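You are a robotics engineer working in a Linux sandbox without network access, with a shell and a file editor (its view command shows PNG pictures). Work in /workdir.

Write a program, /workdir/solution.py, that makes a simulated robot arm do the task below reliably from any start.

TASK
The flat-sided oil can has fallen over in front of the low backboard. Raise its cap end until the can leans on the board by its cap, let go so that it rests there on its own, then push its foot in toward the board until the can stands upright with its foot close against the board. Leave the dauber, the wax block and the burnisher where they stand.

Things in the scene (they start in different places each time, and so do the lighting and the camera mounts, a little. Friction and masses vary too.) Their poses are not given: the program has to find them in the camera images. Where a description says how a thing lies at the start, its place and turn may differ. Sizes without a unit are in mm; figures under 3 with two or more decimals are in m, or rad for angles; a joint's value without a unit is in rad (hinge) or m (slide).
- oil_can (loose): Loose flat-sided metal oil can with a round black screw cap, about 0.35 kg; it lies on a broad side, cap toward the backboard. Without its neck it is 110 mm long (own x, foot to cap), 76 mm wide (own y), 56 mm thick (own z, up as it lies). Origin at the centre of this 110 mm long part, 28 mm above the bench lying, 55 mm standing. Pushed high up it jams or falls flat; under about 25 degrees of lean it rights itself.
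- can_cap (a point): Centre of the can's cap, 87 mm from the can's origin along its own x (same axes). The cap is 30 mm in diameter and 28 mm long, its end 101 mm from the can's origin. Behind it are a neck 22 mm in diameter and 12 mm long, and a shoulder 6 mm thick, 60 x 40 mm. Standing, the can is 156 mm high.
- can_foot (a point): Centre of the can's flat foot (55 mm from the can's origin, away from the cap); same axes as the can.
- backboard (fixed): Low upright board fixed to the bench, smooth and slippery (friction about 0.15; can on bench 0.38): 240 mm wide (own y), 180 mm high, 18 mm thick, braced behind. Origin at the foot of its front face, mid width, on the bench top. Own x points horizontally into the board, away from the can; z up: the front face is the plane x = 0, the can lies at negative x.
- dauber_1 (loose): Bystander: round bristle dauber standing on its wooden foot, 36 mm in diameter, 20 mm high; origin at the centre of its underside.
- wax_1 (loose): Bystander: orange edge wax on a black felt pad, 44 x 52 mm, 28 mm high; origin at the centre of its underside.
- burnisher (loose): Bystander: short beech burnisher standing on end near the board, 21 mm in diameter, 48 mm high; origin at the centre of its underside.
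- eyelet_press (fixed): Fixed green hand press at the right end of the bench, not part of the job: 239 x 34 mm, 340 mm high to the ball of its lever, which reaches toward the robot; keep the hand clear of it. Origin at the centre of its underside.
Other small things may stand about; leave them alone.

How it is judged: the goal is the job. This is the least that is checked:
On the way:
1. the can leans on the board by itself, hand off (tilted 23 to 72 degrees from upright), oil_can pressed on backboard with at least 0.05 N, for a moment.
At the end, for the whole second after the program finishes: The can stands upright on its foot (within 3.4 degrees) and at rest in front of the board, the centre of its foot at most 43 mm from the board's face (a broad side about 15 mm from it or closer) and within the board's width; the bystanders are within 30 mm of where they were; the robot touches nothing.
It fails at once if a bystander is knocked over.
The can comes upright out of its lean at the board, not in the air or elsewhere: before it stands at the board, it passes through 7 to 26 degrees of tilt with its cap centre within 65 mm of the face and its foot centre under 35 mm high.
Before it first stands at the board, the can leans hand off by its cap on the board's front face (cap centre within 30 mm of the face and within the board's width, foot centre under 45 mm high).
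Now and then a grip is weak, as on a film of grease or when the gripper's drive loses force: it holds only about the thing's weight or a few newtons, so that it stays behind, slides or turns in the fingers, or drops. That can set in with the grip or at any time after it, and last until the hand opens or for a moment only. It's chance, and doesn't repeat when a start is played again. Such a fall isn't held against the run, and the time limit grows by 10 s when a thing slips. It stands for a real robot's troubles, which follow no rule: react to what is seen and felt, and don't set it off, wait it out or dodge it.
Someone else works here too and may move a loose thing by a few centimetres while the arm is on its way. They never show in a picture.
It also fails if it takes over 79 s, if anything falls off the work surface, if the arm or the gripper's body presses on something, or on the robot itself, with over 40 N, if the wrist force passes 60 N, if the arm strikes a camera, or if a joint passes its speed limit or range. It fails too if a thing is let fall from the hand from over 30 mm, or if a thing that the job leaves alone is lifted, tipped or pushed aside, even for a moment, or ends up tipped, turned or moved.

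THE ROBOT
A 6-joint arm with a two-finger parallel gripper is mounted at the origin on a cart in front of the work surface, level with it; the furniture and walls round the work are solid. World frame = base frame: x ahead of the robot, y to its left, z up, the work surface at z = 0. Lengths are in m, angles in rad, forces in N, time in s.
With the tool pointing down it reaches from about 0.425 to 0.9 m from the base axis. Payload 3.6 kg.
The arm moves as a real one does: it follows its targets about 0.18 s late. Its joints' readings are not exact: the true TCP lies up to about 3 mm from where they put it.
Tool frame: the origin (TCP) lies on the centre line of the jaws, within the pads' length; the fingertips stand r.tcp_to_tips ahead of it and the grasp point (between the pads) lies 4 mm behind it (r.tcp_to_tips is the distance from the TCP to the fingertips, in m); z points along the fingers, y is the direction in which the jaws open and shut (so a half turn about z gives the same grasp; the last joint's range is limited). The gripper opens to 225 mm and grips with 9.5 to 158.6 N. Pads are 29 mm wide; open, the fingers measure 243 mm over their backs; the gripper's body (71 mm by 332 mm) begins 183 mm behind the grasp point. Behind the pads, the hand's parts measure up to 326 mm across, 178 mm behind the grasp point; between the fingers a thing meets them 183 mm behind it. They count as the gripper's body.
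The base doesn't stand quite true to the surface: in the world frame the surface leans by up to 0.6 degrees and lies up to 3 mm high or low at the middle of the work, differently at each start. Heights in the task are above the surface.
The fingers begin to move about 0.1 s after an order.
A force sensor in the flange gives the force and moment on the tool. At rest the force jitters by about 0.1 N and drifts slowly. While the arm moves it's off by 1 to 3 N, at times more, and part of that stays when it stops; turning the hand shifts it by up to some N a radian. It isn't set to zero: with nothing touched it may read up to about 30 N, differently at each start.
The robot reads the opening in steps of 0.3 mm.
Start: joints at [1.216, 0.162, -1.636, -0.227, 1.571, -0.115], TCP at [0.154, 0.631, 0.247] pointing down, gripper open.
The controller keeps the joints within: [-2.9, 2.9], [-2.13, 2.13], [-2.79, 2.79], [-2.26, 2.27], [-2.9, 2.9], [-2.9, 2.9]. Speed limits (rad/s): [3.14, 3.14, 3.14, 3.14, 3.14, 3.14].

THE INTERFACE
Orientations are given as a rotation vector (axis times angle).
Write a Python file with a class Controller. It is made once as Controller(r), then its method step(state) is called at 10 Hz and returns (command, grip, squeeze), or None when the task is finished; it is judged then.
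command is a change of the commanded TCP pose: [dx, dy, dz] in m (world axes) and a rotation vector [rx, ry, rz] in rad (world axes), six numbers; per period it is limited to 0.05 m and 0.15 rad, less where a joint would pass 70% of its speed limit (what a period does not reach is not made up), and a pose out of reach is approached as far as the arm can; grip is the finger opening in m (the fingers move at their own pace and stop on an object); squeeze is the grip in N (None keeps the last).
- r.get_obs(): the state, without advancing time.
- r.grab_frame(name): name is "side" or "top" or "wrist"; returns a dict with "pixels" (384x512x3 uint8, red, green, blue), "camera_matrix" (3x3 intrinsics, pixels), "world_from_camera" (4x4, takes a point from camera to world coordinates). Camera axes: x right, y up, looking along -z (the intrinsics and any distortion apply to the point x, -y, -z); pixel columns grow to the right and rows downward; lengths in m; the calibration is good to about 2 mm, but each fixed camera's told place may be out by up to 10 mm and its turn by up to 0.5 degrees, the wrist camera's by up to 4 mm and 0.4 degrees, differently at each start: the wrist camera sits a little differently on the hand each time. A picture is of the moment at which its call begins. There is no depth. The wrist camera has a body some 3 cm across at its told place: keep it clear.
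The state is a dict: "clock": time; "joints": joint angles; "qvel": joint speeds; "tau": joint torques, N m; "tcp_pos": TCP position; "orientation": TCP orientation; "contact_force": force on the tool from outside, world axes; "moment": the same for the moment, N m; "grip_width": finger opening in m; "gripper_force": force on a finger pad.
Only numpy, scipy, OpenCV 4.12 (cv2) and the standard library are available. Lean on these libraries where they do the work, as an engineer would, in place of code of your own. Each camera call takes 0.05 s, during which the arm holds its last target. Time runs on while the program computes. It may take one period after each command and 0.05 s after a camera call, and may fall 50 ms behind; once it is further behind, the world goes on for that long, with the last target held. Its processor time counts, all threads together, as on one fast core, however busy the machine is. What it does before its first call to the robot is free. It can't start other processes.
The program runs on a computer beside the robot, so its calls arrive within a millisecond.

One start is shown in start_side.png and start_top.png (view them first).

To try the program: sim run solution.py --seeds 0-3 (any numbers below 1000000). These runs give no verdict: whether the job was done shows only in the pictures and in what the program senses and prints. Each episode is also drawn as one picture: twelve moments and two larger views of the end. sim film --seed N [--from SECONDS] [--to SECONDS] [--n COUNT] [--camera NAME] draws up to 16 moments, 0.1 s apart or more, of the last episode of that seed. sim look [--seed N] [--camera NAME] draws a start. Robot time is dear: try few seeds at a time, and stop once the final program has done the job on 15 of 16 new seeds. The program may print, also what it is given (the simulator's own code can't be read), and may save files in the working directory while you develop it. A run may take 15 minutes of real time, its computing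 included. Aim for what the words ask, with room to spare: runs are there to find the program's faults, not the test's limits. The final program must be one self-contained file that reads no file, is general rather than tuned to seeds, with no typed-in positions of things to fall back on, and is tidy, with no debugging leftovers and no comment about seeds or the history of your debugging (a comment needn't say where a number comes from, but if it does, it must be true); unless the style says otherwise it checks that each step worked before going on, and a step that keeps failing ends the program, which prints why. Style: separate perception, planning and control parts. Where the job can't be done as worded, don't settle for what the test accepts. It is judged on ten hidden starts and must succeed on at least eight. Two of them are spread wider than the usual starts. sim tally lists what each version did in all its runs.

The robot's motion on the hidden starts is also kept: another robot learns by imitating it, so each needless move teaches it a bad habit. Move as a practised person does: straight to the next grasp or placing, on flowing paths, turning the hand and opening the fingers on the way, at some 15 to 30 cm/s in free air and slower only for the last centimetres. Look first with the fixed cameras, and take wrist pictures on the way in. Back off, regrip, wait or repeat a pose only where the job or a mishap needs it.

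View /workdir/start_side.png

View /workdir/start_top.png

```bash
cd /workdir; ls -la; sim --help; sim run --help; sim look --help; sim film --help; nproc; python3 -V; python3 -c "import matplotlib; print(1)"
```

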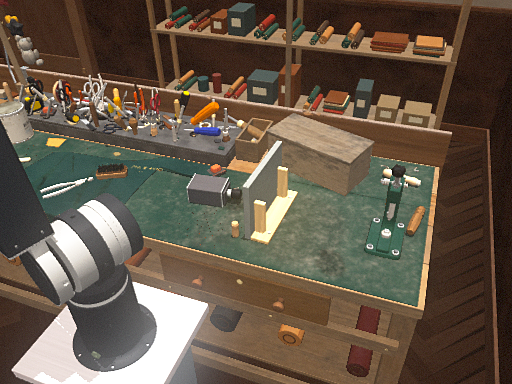

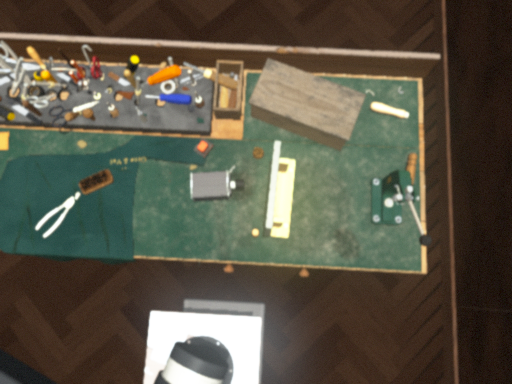

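```text
total 692
drwxr-xr-x  3 agent agent   4096 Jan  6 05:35 .
drwxr-xr-x 23 root  root    4096 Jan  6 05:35 ..
drwxr-xr-x  2 agent agent   4096 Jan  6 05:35 pics
-rw-r--r--  1 agent agent 381230 Jan  1  1970 start_side.png
-rw-r--r--  1 agent agent 311021 Jan  1  1970 start_top.png
usage: sim [-h] {run,look,film,tally} ...

positional arguments:
  {run,look,film,tally}

options:
  -h, --help            show this help message and exit
usage: sim run [-h] [--seeds SEEDS] [--film] program

positional arguments:
  program

options:
  -h, --help     show this help message and exit
  --seeds SEEDS
  --film
usage: sim look [-h] [--seed SEED] [--camera CAMERA]

options:
  -h, --help       show this help message and exit
  --seed SEED
  --camera CAMERA
usage: sim film [-h] [--seed SEED] [--from START] [--to STOP] [--n N]
                [--camera CAMERA]

options:
  -h, --help       show this help message and exit
  --seed SEED
  --from START
  --to STOP
  --n N
  --camera CAMERA
4
Python 3.13.15
Traceback (most recent call last):
  File "<string>", line 1, in <module>
    import matplotlib; print(1)
    ^^^^^^^^^^^^^^^^^
ModuleNotFoundError: No module named 'matplotlib'
```

```bash
cd /workdir; for s in 0 1 2; do sim look --seed $s; done; sim look --seed 0 --camera wrist; ls pics; sim tally
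```

```text
picture: /workdir/pics/look_1.png
picture: /workdir/pics/look_2.png
picture: /workdir/pics/look_3.png
picture: /workdir/pics/look_4.png
look_1.png
look_2.png
look_3.png
look_4.png
no runs yet
```

View /workdir/pics/look_1.png

View /workdir/pics/look_2.png

View /workdir/pics/look_4.png

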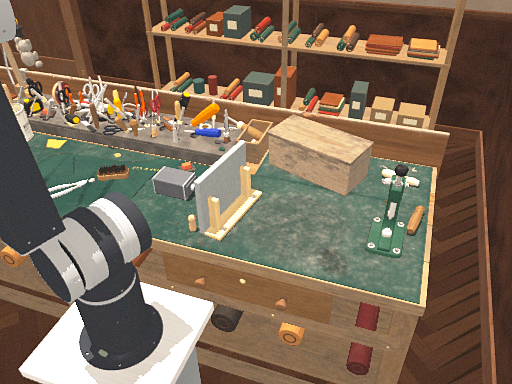

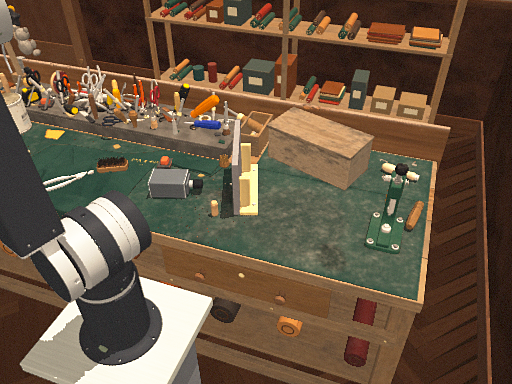

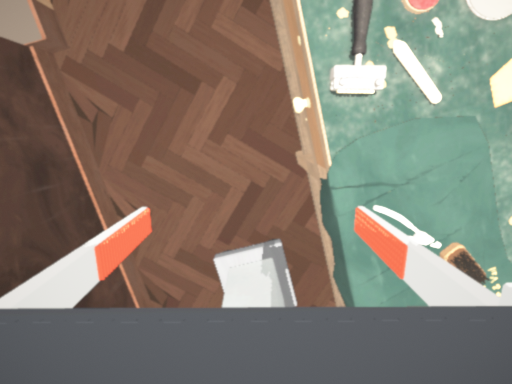

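```bash
cd /workdir; mkdir -p data; cat > cap.py <<'E'
import numpy as np, pickle, time, os
class Controller:
    def __init__(s,r):
        s.r=r
    def step(s,st):
        d={n:s.r.grab_frame(n) for n in ('side','top','wrist')}
        d['st']=st
        k=len(os.listdir('/workdir/data'))
        pickle.dump(d,open('/workdir/data/s_%d_%d.pkl'%(time.time()*1000,os.getpid()),'wb'))
        np.set_printoptions(precision=4,suppress=True)
        print(st, s.r.tcp_to_tips, [a for a in dir(s.r) if a[0]!='_'])
        for n in ('side','top','wrist'): print(n,{k:v for k,v in d[n].items() if k!='pixels'})
        return None
E
time sim run cap.py --seeds 0; ls data
```

```text
seed 0: ran (1.45 s)
  peaks (forces smoothed over 0.04 s; joint_speed as a share of its limit): {'wrist_N': 0.29, 'joint_speed': 0.0}
  printed:
    {'clock': 0.0, 'joints': array([ 1.2157,  0.1618, -1.6363, -0.2264,  1.5708, -0.1154]), 'qvel': array([ 0.0008, -0.0005, -0.0021, -0.0008, -0.0014, -0.0002]), 'tau': array([ -0.0593, -51.2018,  45.8995, -11.0512,  -0.0068,   0.0026]), 'tcp_pos': array([0.1543, 0.6312, 0.2461]), 'orientation': array([ 2.4708,  1.9395, -0.0012]), 'contact_force': array([  6.8455,  13.2329, -22.17  ]), 'moment': array([ 0.3414, -0.4192, -0.1432]), 'gripper_force': 0.0, 'grip_width': 0.224924} 0.008 ['Unreachable', 'get_obs', 'grab_frame', 'tcp_to_tips']
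    side {'camera_matrix': array([[459.9545,   0.    , 254.3447],
           [  0.    , 459.9545, 200.6715],
           [  0.    ,   0.    ,   1.    ]]), 'world_from_camera': array([[ 0.3374,  0.5923, -0.7317, -0.4857],
           [-0.941 ,  0.1908, -0.2794, -0.5107],
           [-0.0259,  0.7828,  0.6217,  0.8666],
           [ 0.    ,  0.    ,  0.    ,  1.    ]])}
    top {'camera_matrix': array([[457.1633,   0.    , 257.423 ],
           [  0.    , 457.1633, 190.008 ],
           [  0.    ,   0.    ,   1.    ]]), 'world_from_camera': array([[-0.0003,  0.9832, -0.1824,  0.2617],
           [-1.    , -0.0009, -0.0034, -0.1194],
           [-0.0035,  0.1824,  0.9832,  1.347 ],
           [ 0.    ,  0.    ,  0.    ,  1.    ]])}
    wrist {'camera_matrix': array([[278.0871,   0.    , 256.2347],
           [  0.    , 278.0871, 193.3548],
           [  0.    ,   0.    ,   1.    ]]), 'world_from_camera': array([[ 0.9712,  0.2318,  0.0551,  0.1824],
           [-0.2382,  0.9438,  0.2289,  0.725 ],
           [ 0.001 , -0.2355,  0.9719,  0.5325],
           [ 0.    ,  0.    ,  0.    ,  1.    ]])}
1 run
s_1799213791611_941.pkl

real	0m2.200s
user	0m0.031s
sys	0m0.004s
```

```bash
cd /workdir; mv data/s_* data/s0.pkl; for s in $(seq 1 15); do sim run cap.py --seeds $s >/dev/null; mv data/s_* data/s$s.pkl; done
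cat > mont.py <<'E'
import pickle,cv2,numpy as np
for cam,(x0,y0,w,h) in dict(top=(140,100,200,170),side=(130,110,200,170)).items():
    ims=[]
    for s in range(16):
        d=pickle.load(open(f'data/s{s}.pkl','rb'))
        im=d[cam]['pixels'][y0:y0+h,x0:x0+w,::-1]
        im=cv2.resize(im,None,fx=2.2,fy=2.2,interpolation=cv2.INTER_CUBIC)
        cv2.putText(im,str(s),(5,20),0,.7,(0,255,255),2)
        ims.append(im)
    cv2.imwrite(f'pics/m_{cam}.png',np.vstack([np.hstack(ims[i:i+4]) for i in range(0,16,4)]))
E
python3 mont.py
```

View /workdir/pics/m_top.png

View /workdir/pics/m_side.png

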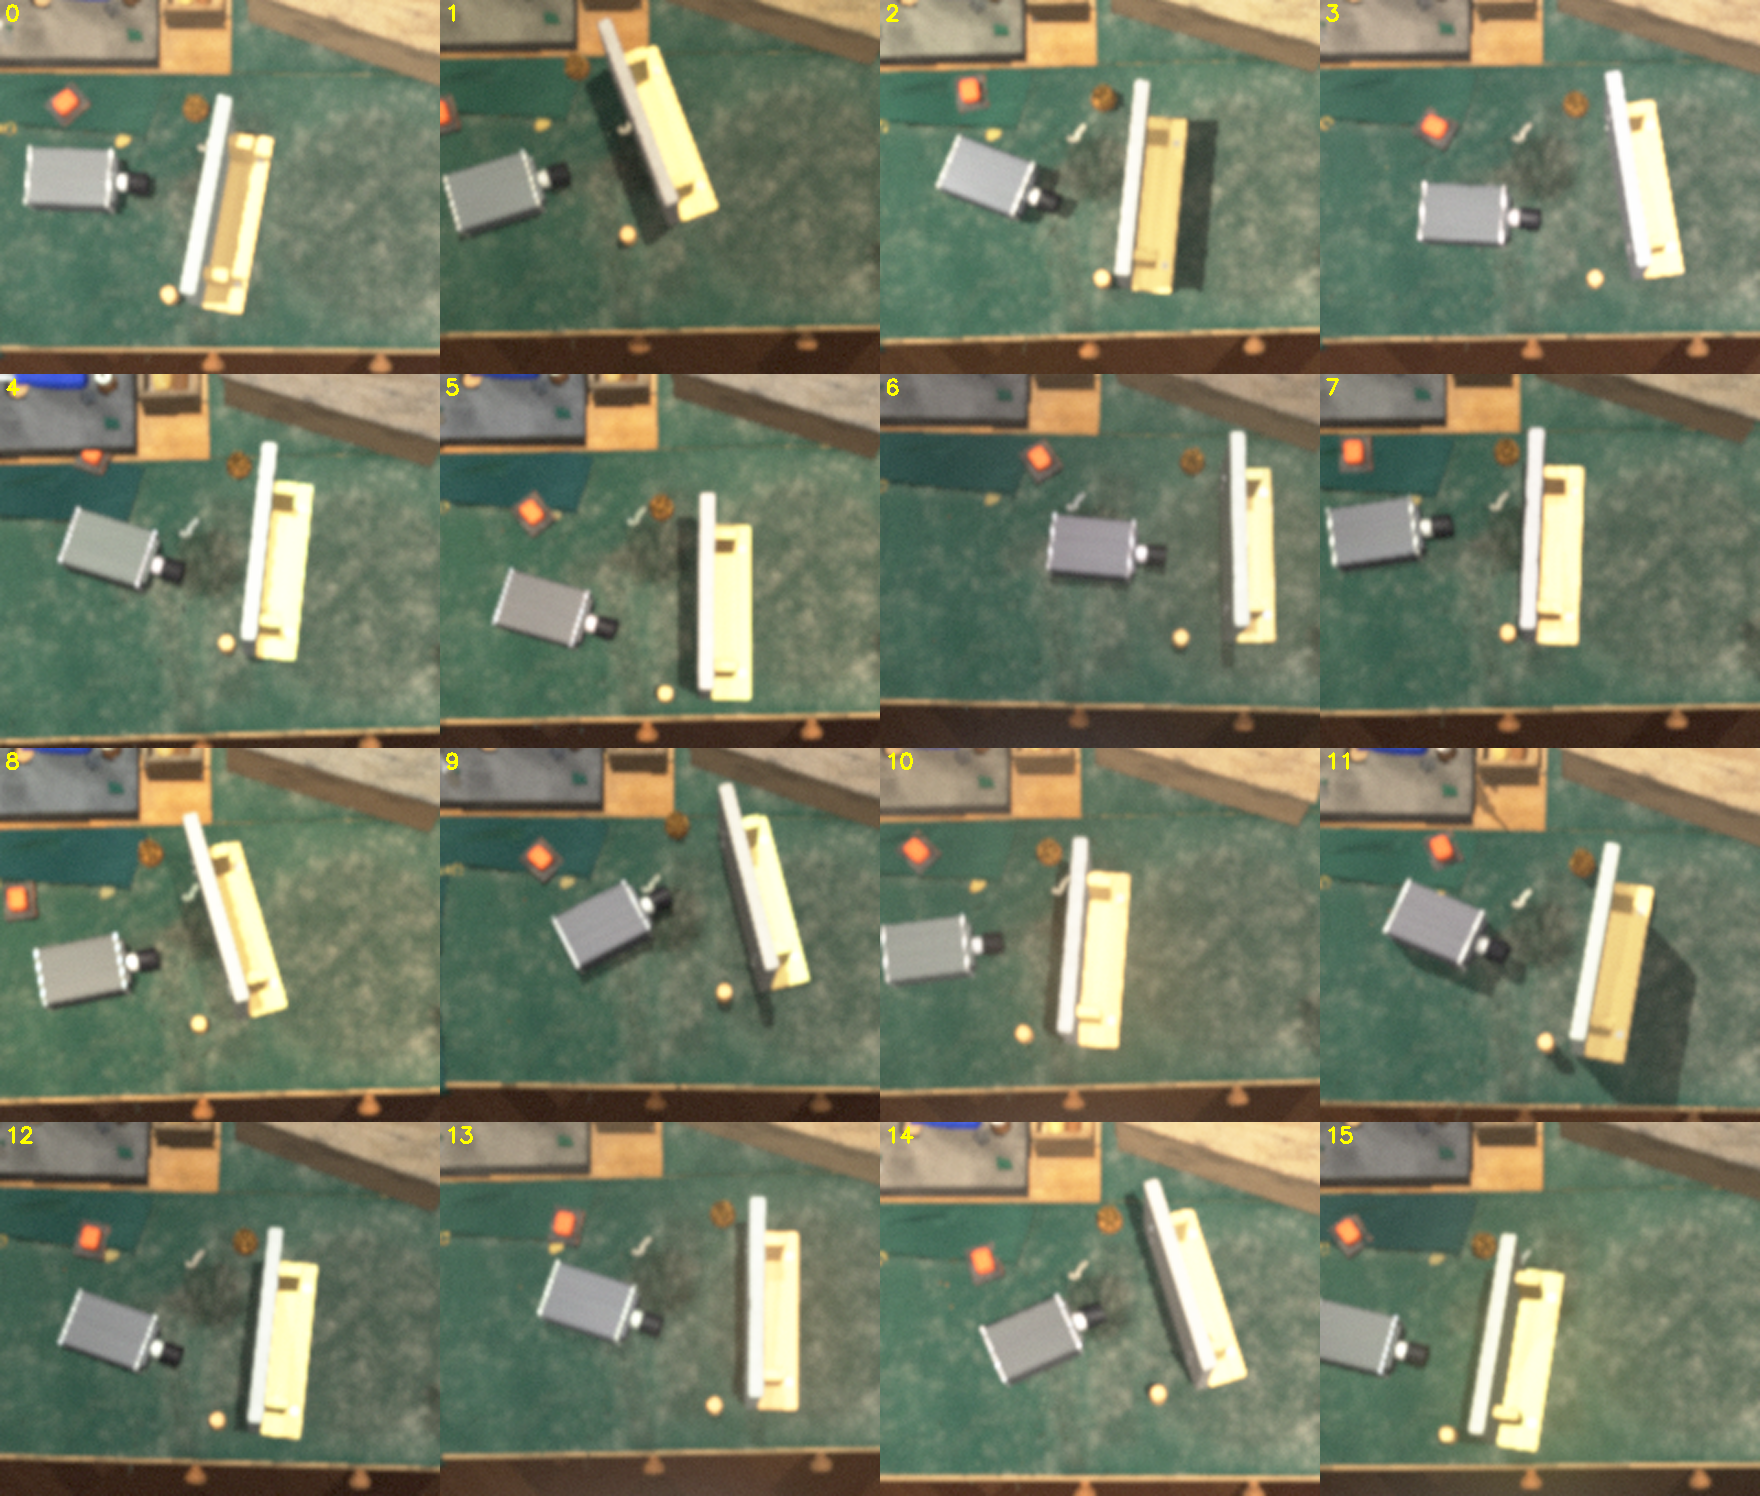

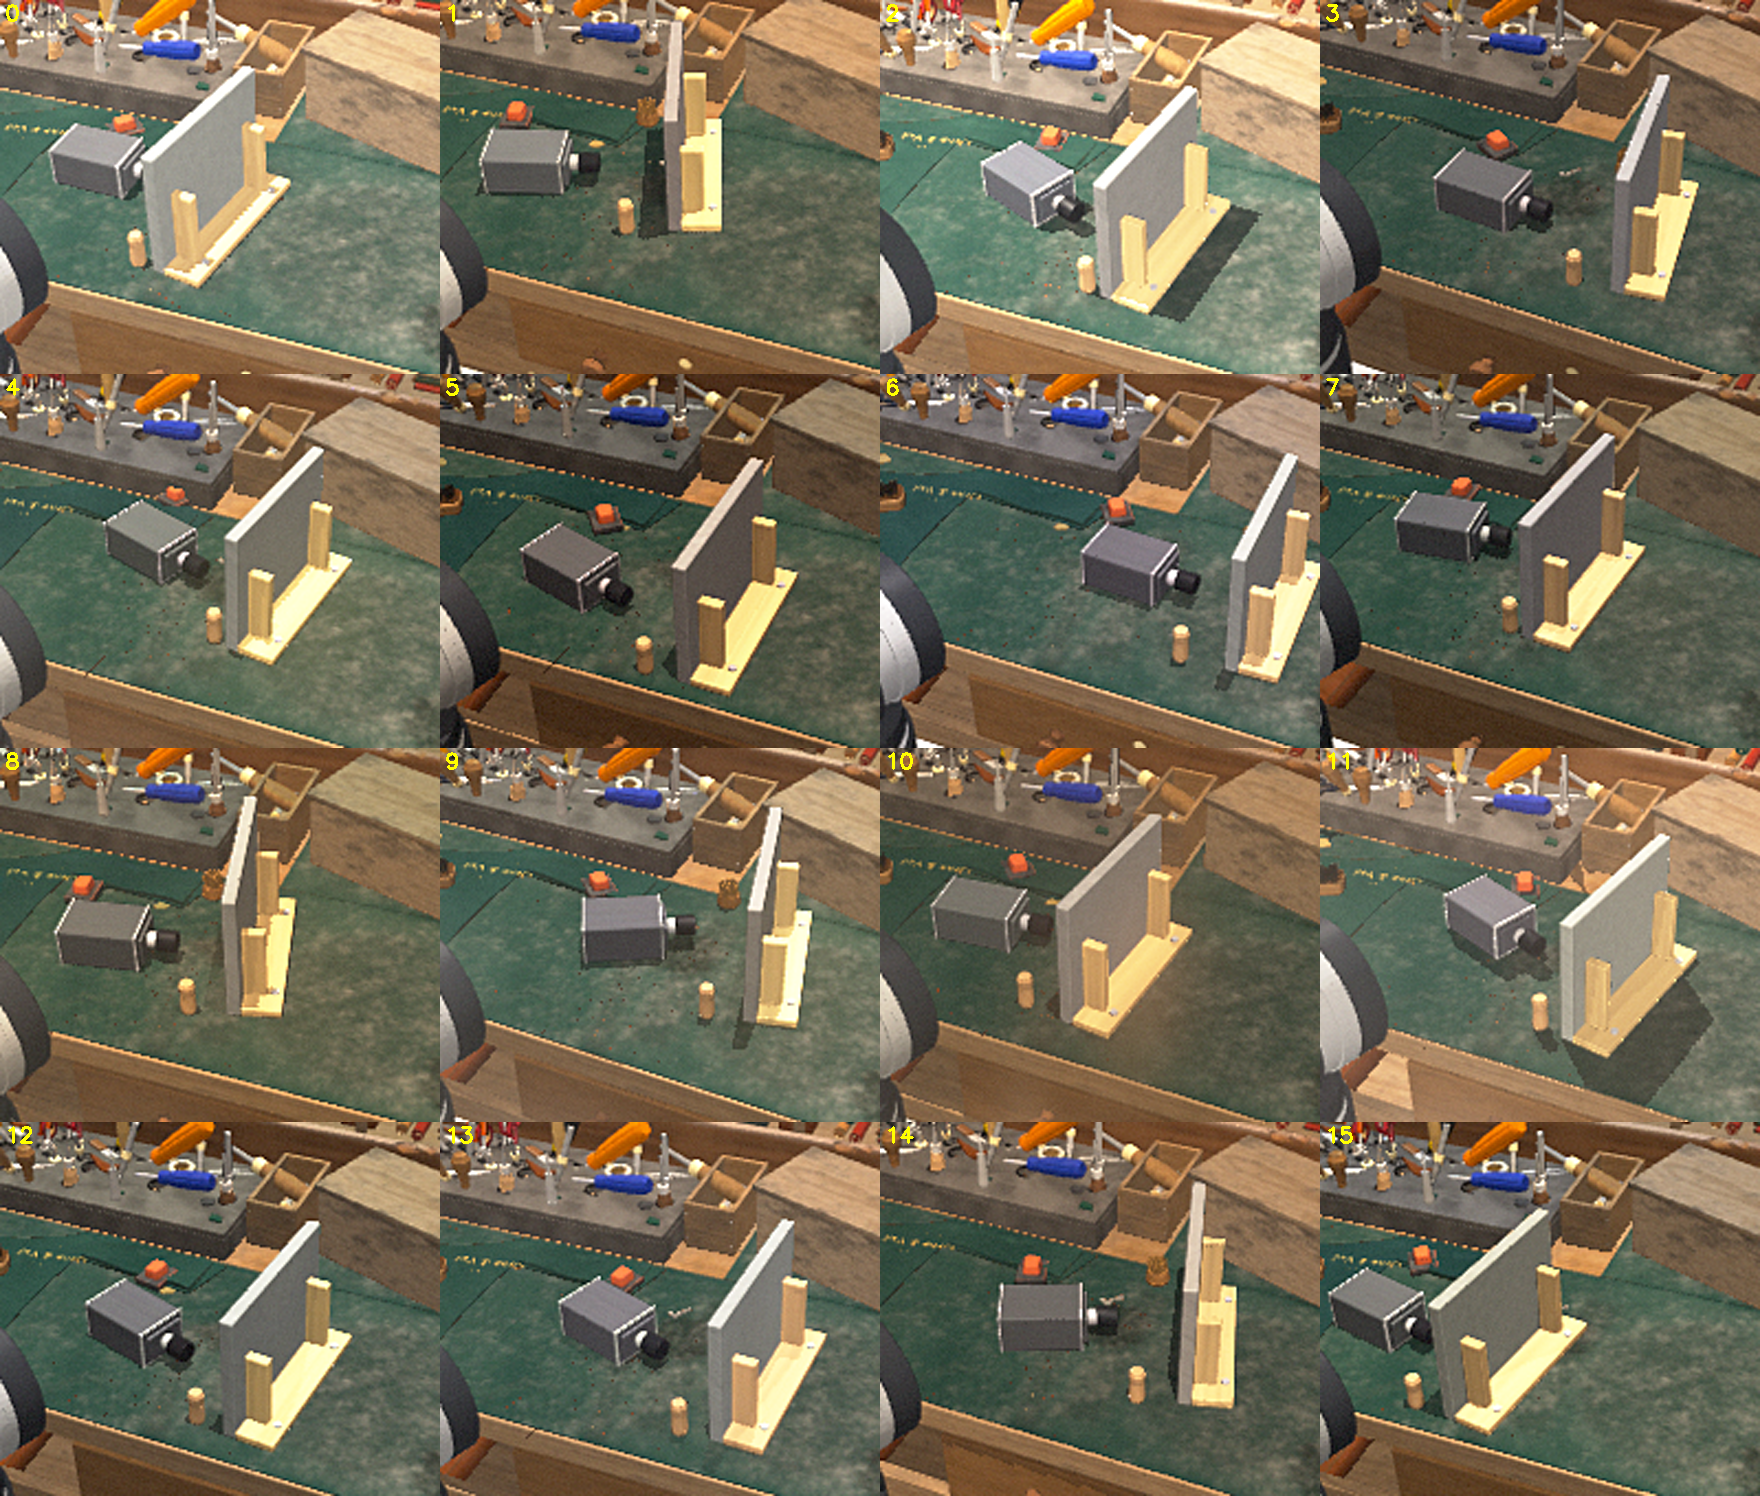

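```bash
cd /workdir; cat > bp.py <<'E'
import pickle,numpy as np
def bp(f,u,v,z):
    K=f['camera_matrix'];T=f['world_from_camera']
    d=T[:3,:3]@np.array([(u-K[0,2])/K[0,0],-(v-K[1,2])/K[1,1],-1]);o=T[:3,3]
    return o+d*(z-o[2])/d[2]
if __name__=='__main__':
  d=pickle.load(open('data/s0.pkl','rb'));f=d['top']
  for n,u,v,z in [('can',70,178,.056),('cap',140,184,.04),('b1',224,96,.18),('b2',188,295,.18),('wax',65,102,.02),('rack',100,66,.03),('edge',100,350,0)]:
    print(n,bp(f,140+u/2.2,100+v/2.2,z))
E
python3 bp.py
```

```text
can [0.52819291 0.13205744 0.056     ]
cap [0.52328395 0.04203599 0.04      ]
b1 [ 0.60311572 -0.07405135  0.18      ]
b2 [ 0.36395005 -0.03372594  0.18      ]
wax [0.64169795 0.14950709 0.02      ]
rack [0.68968853 0.10141561 0.03      ]
edge [0.30692592 0.09526661 0.        ]
```

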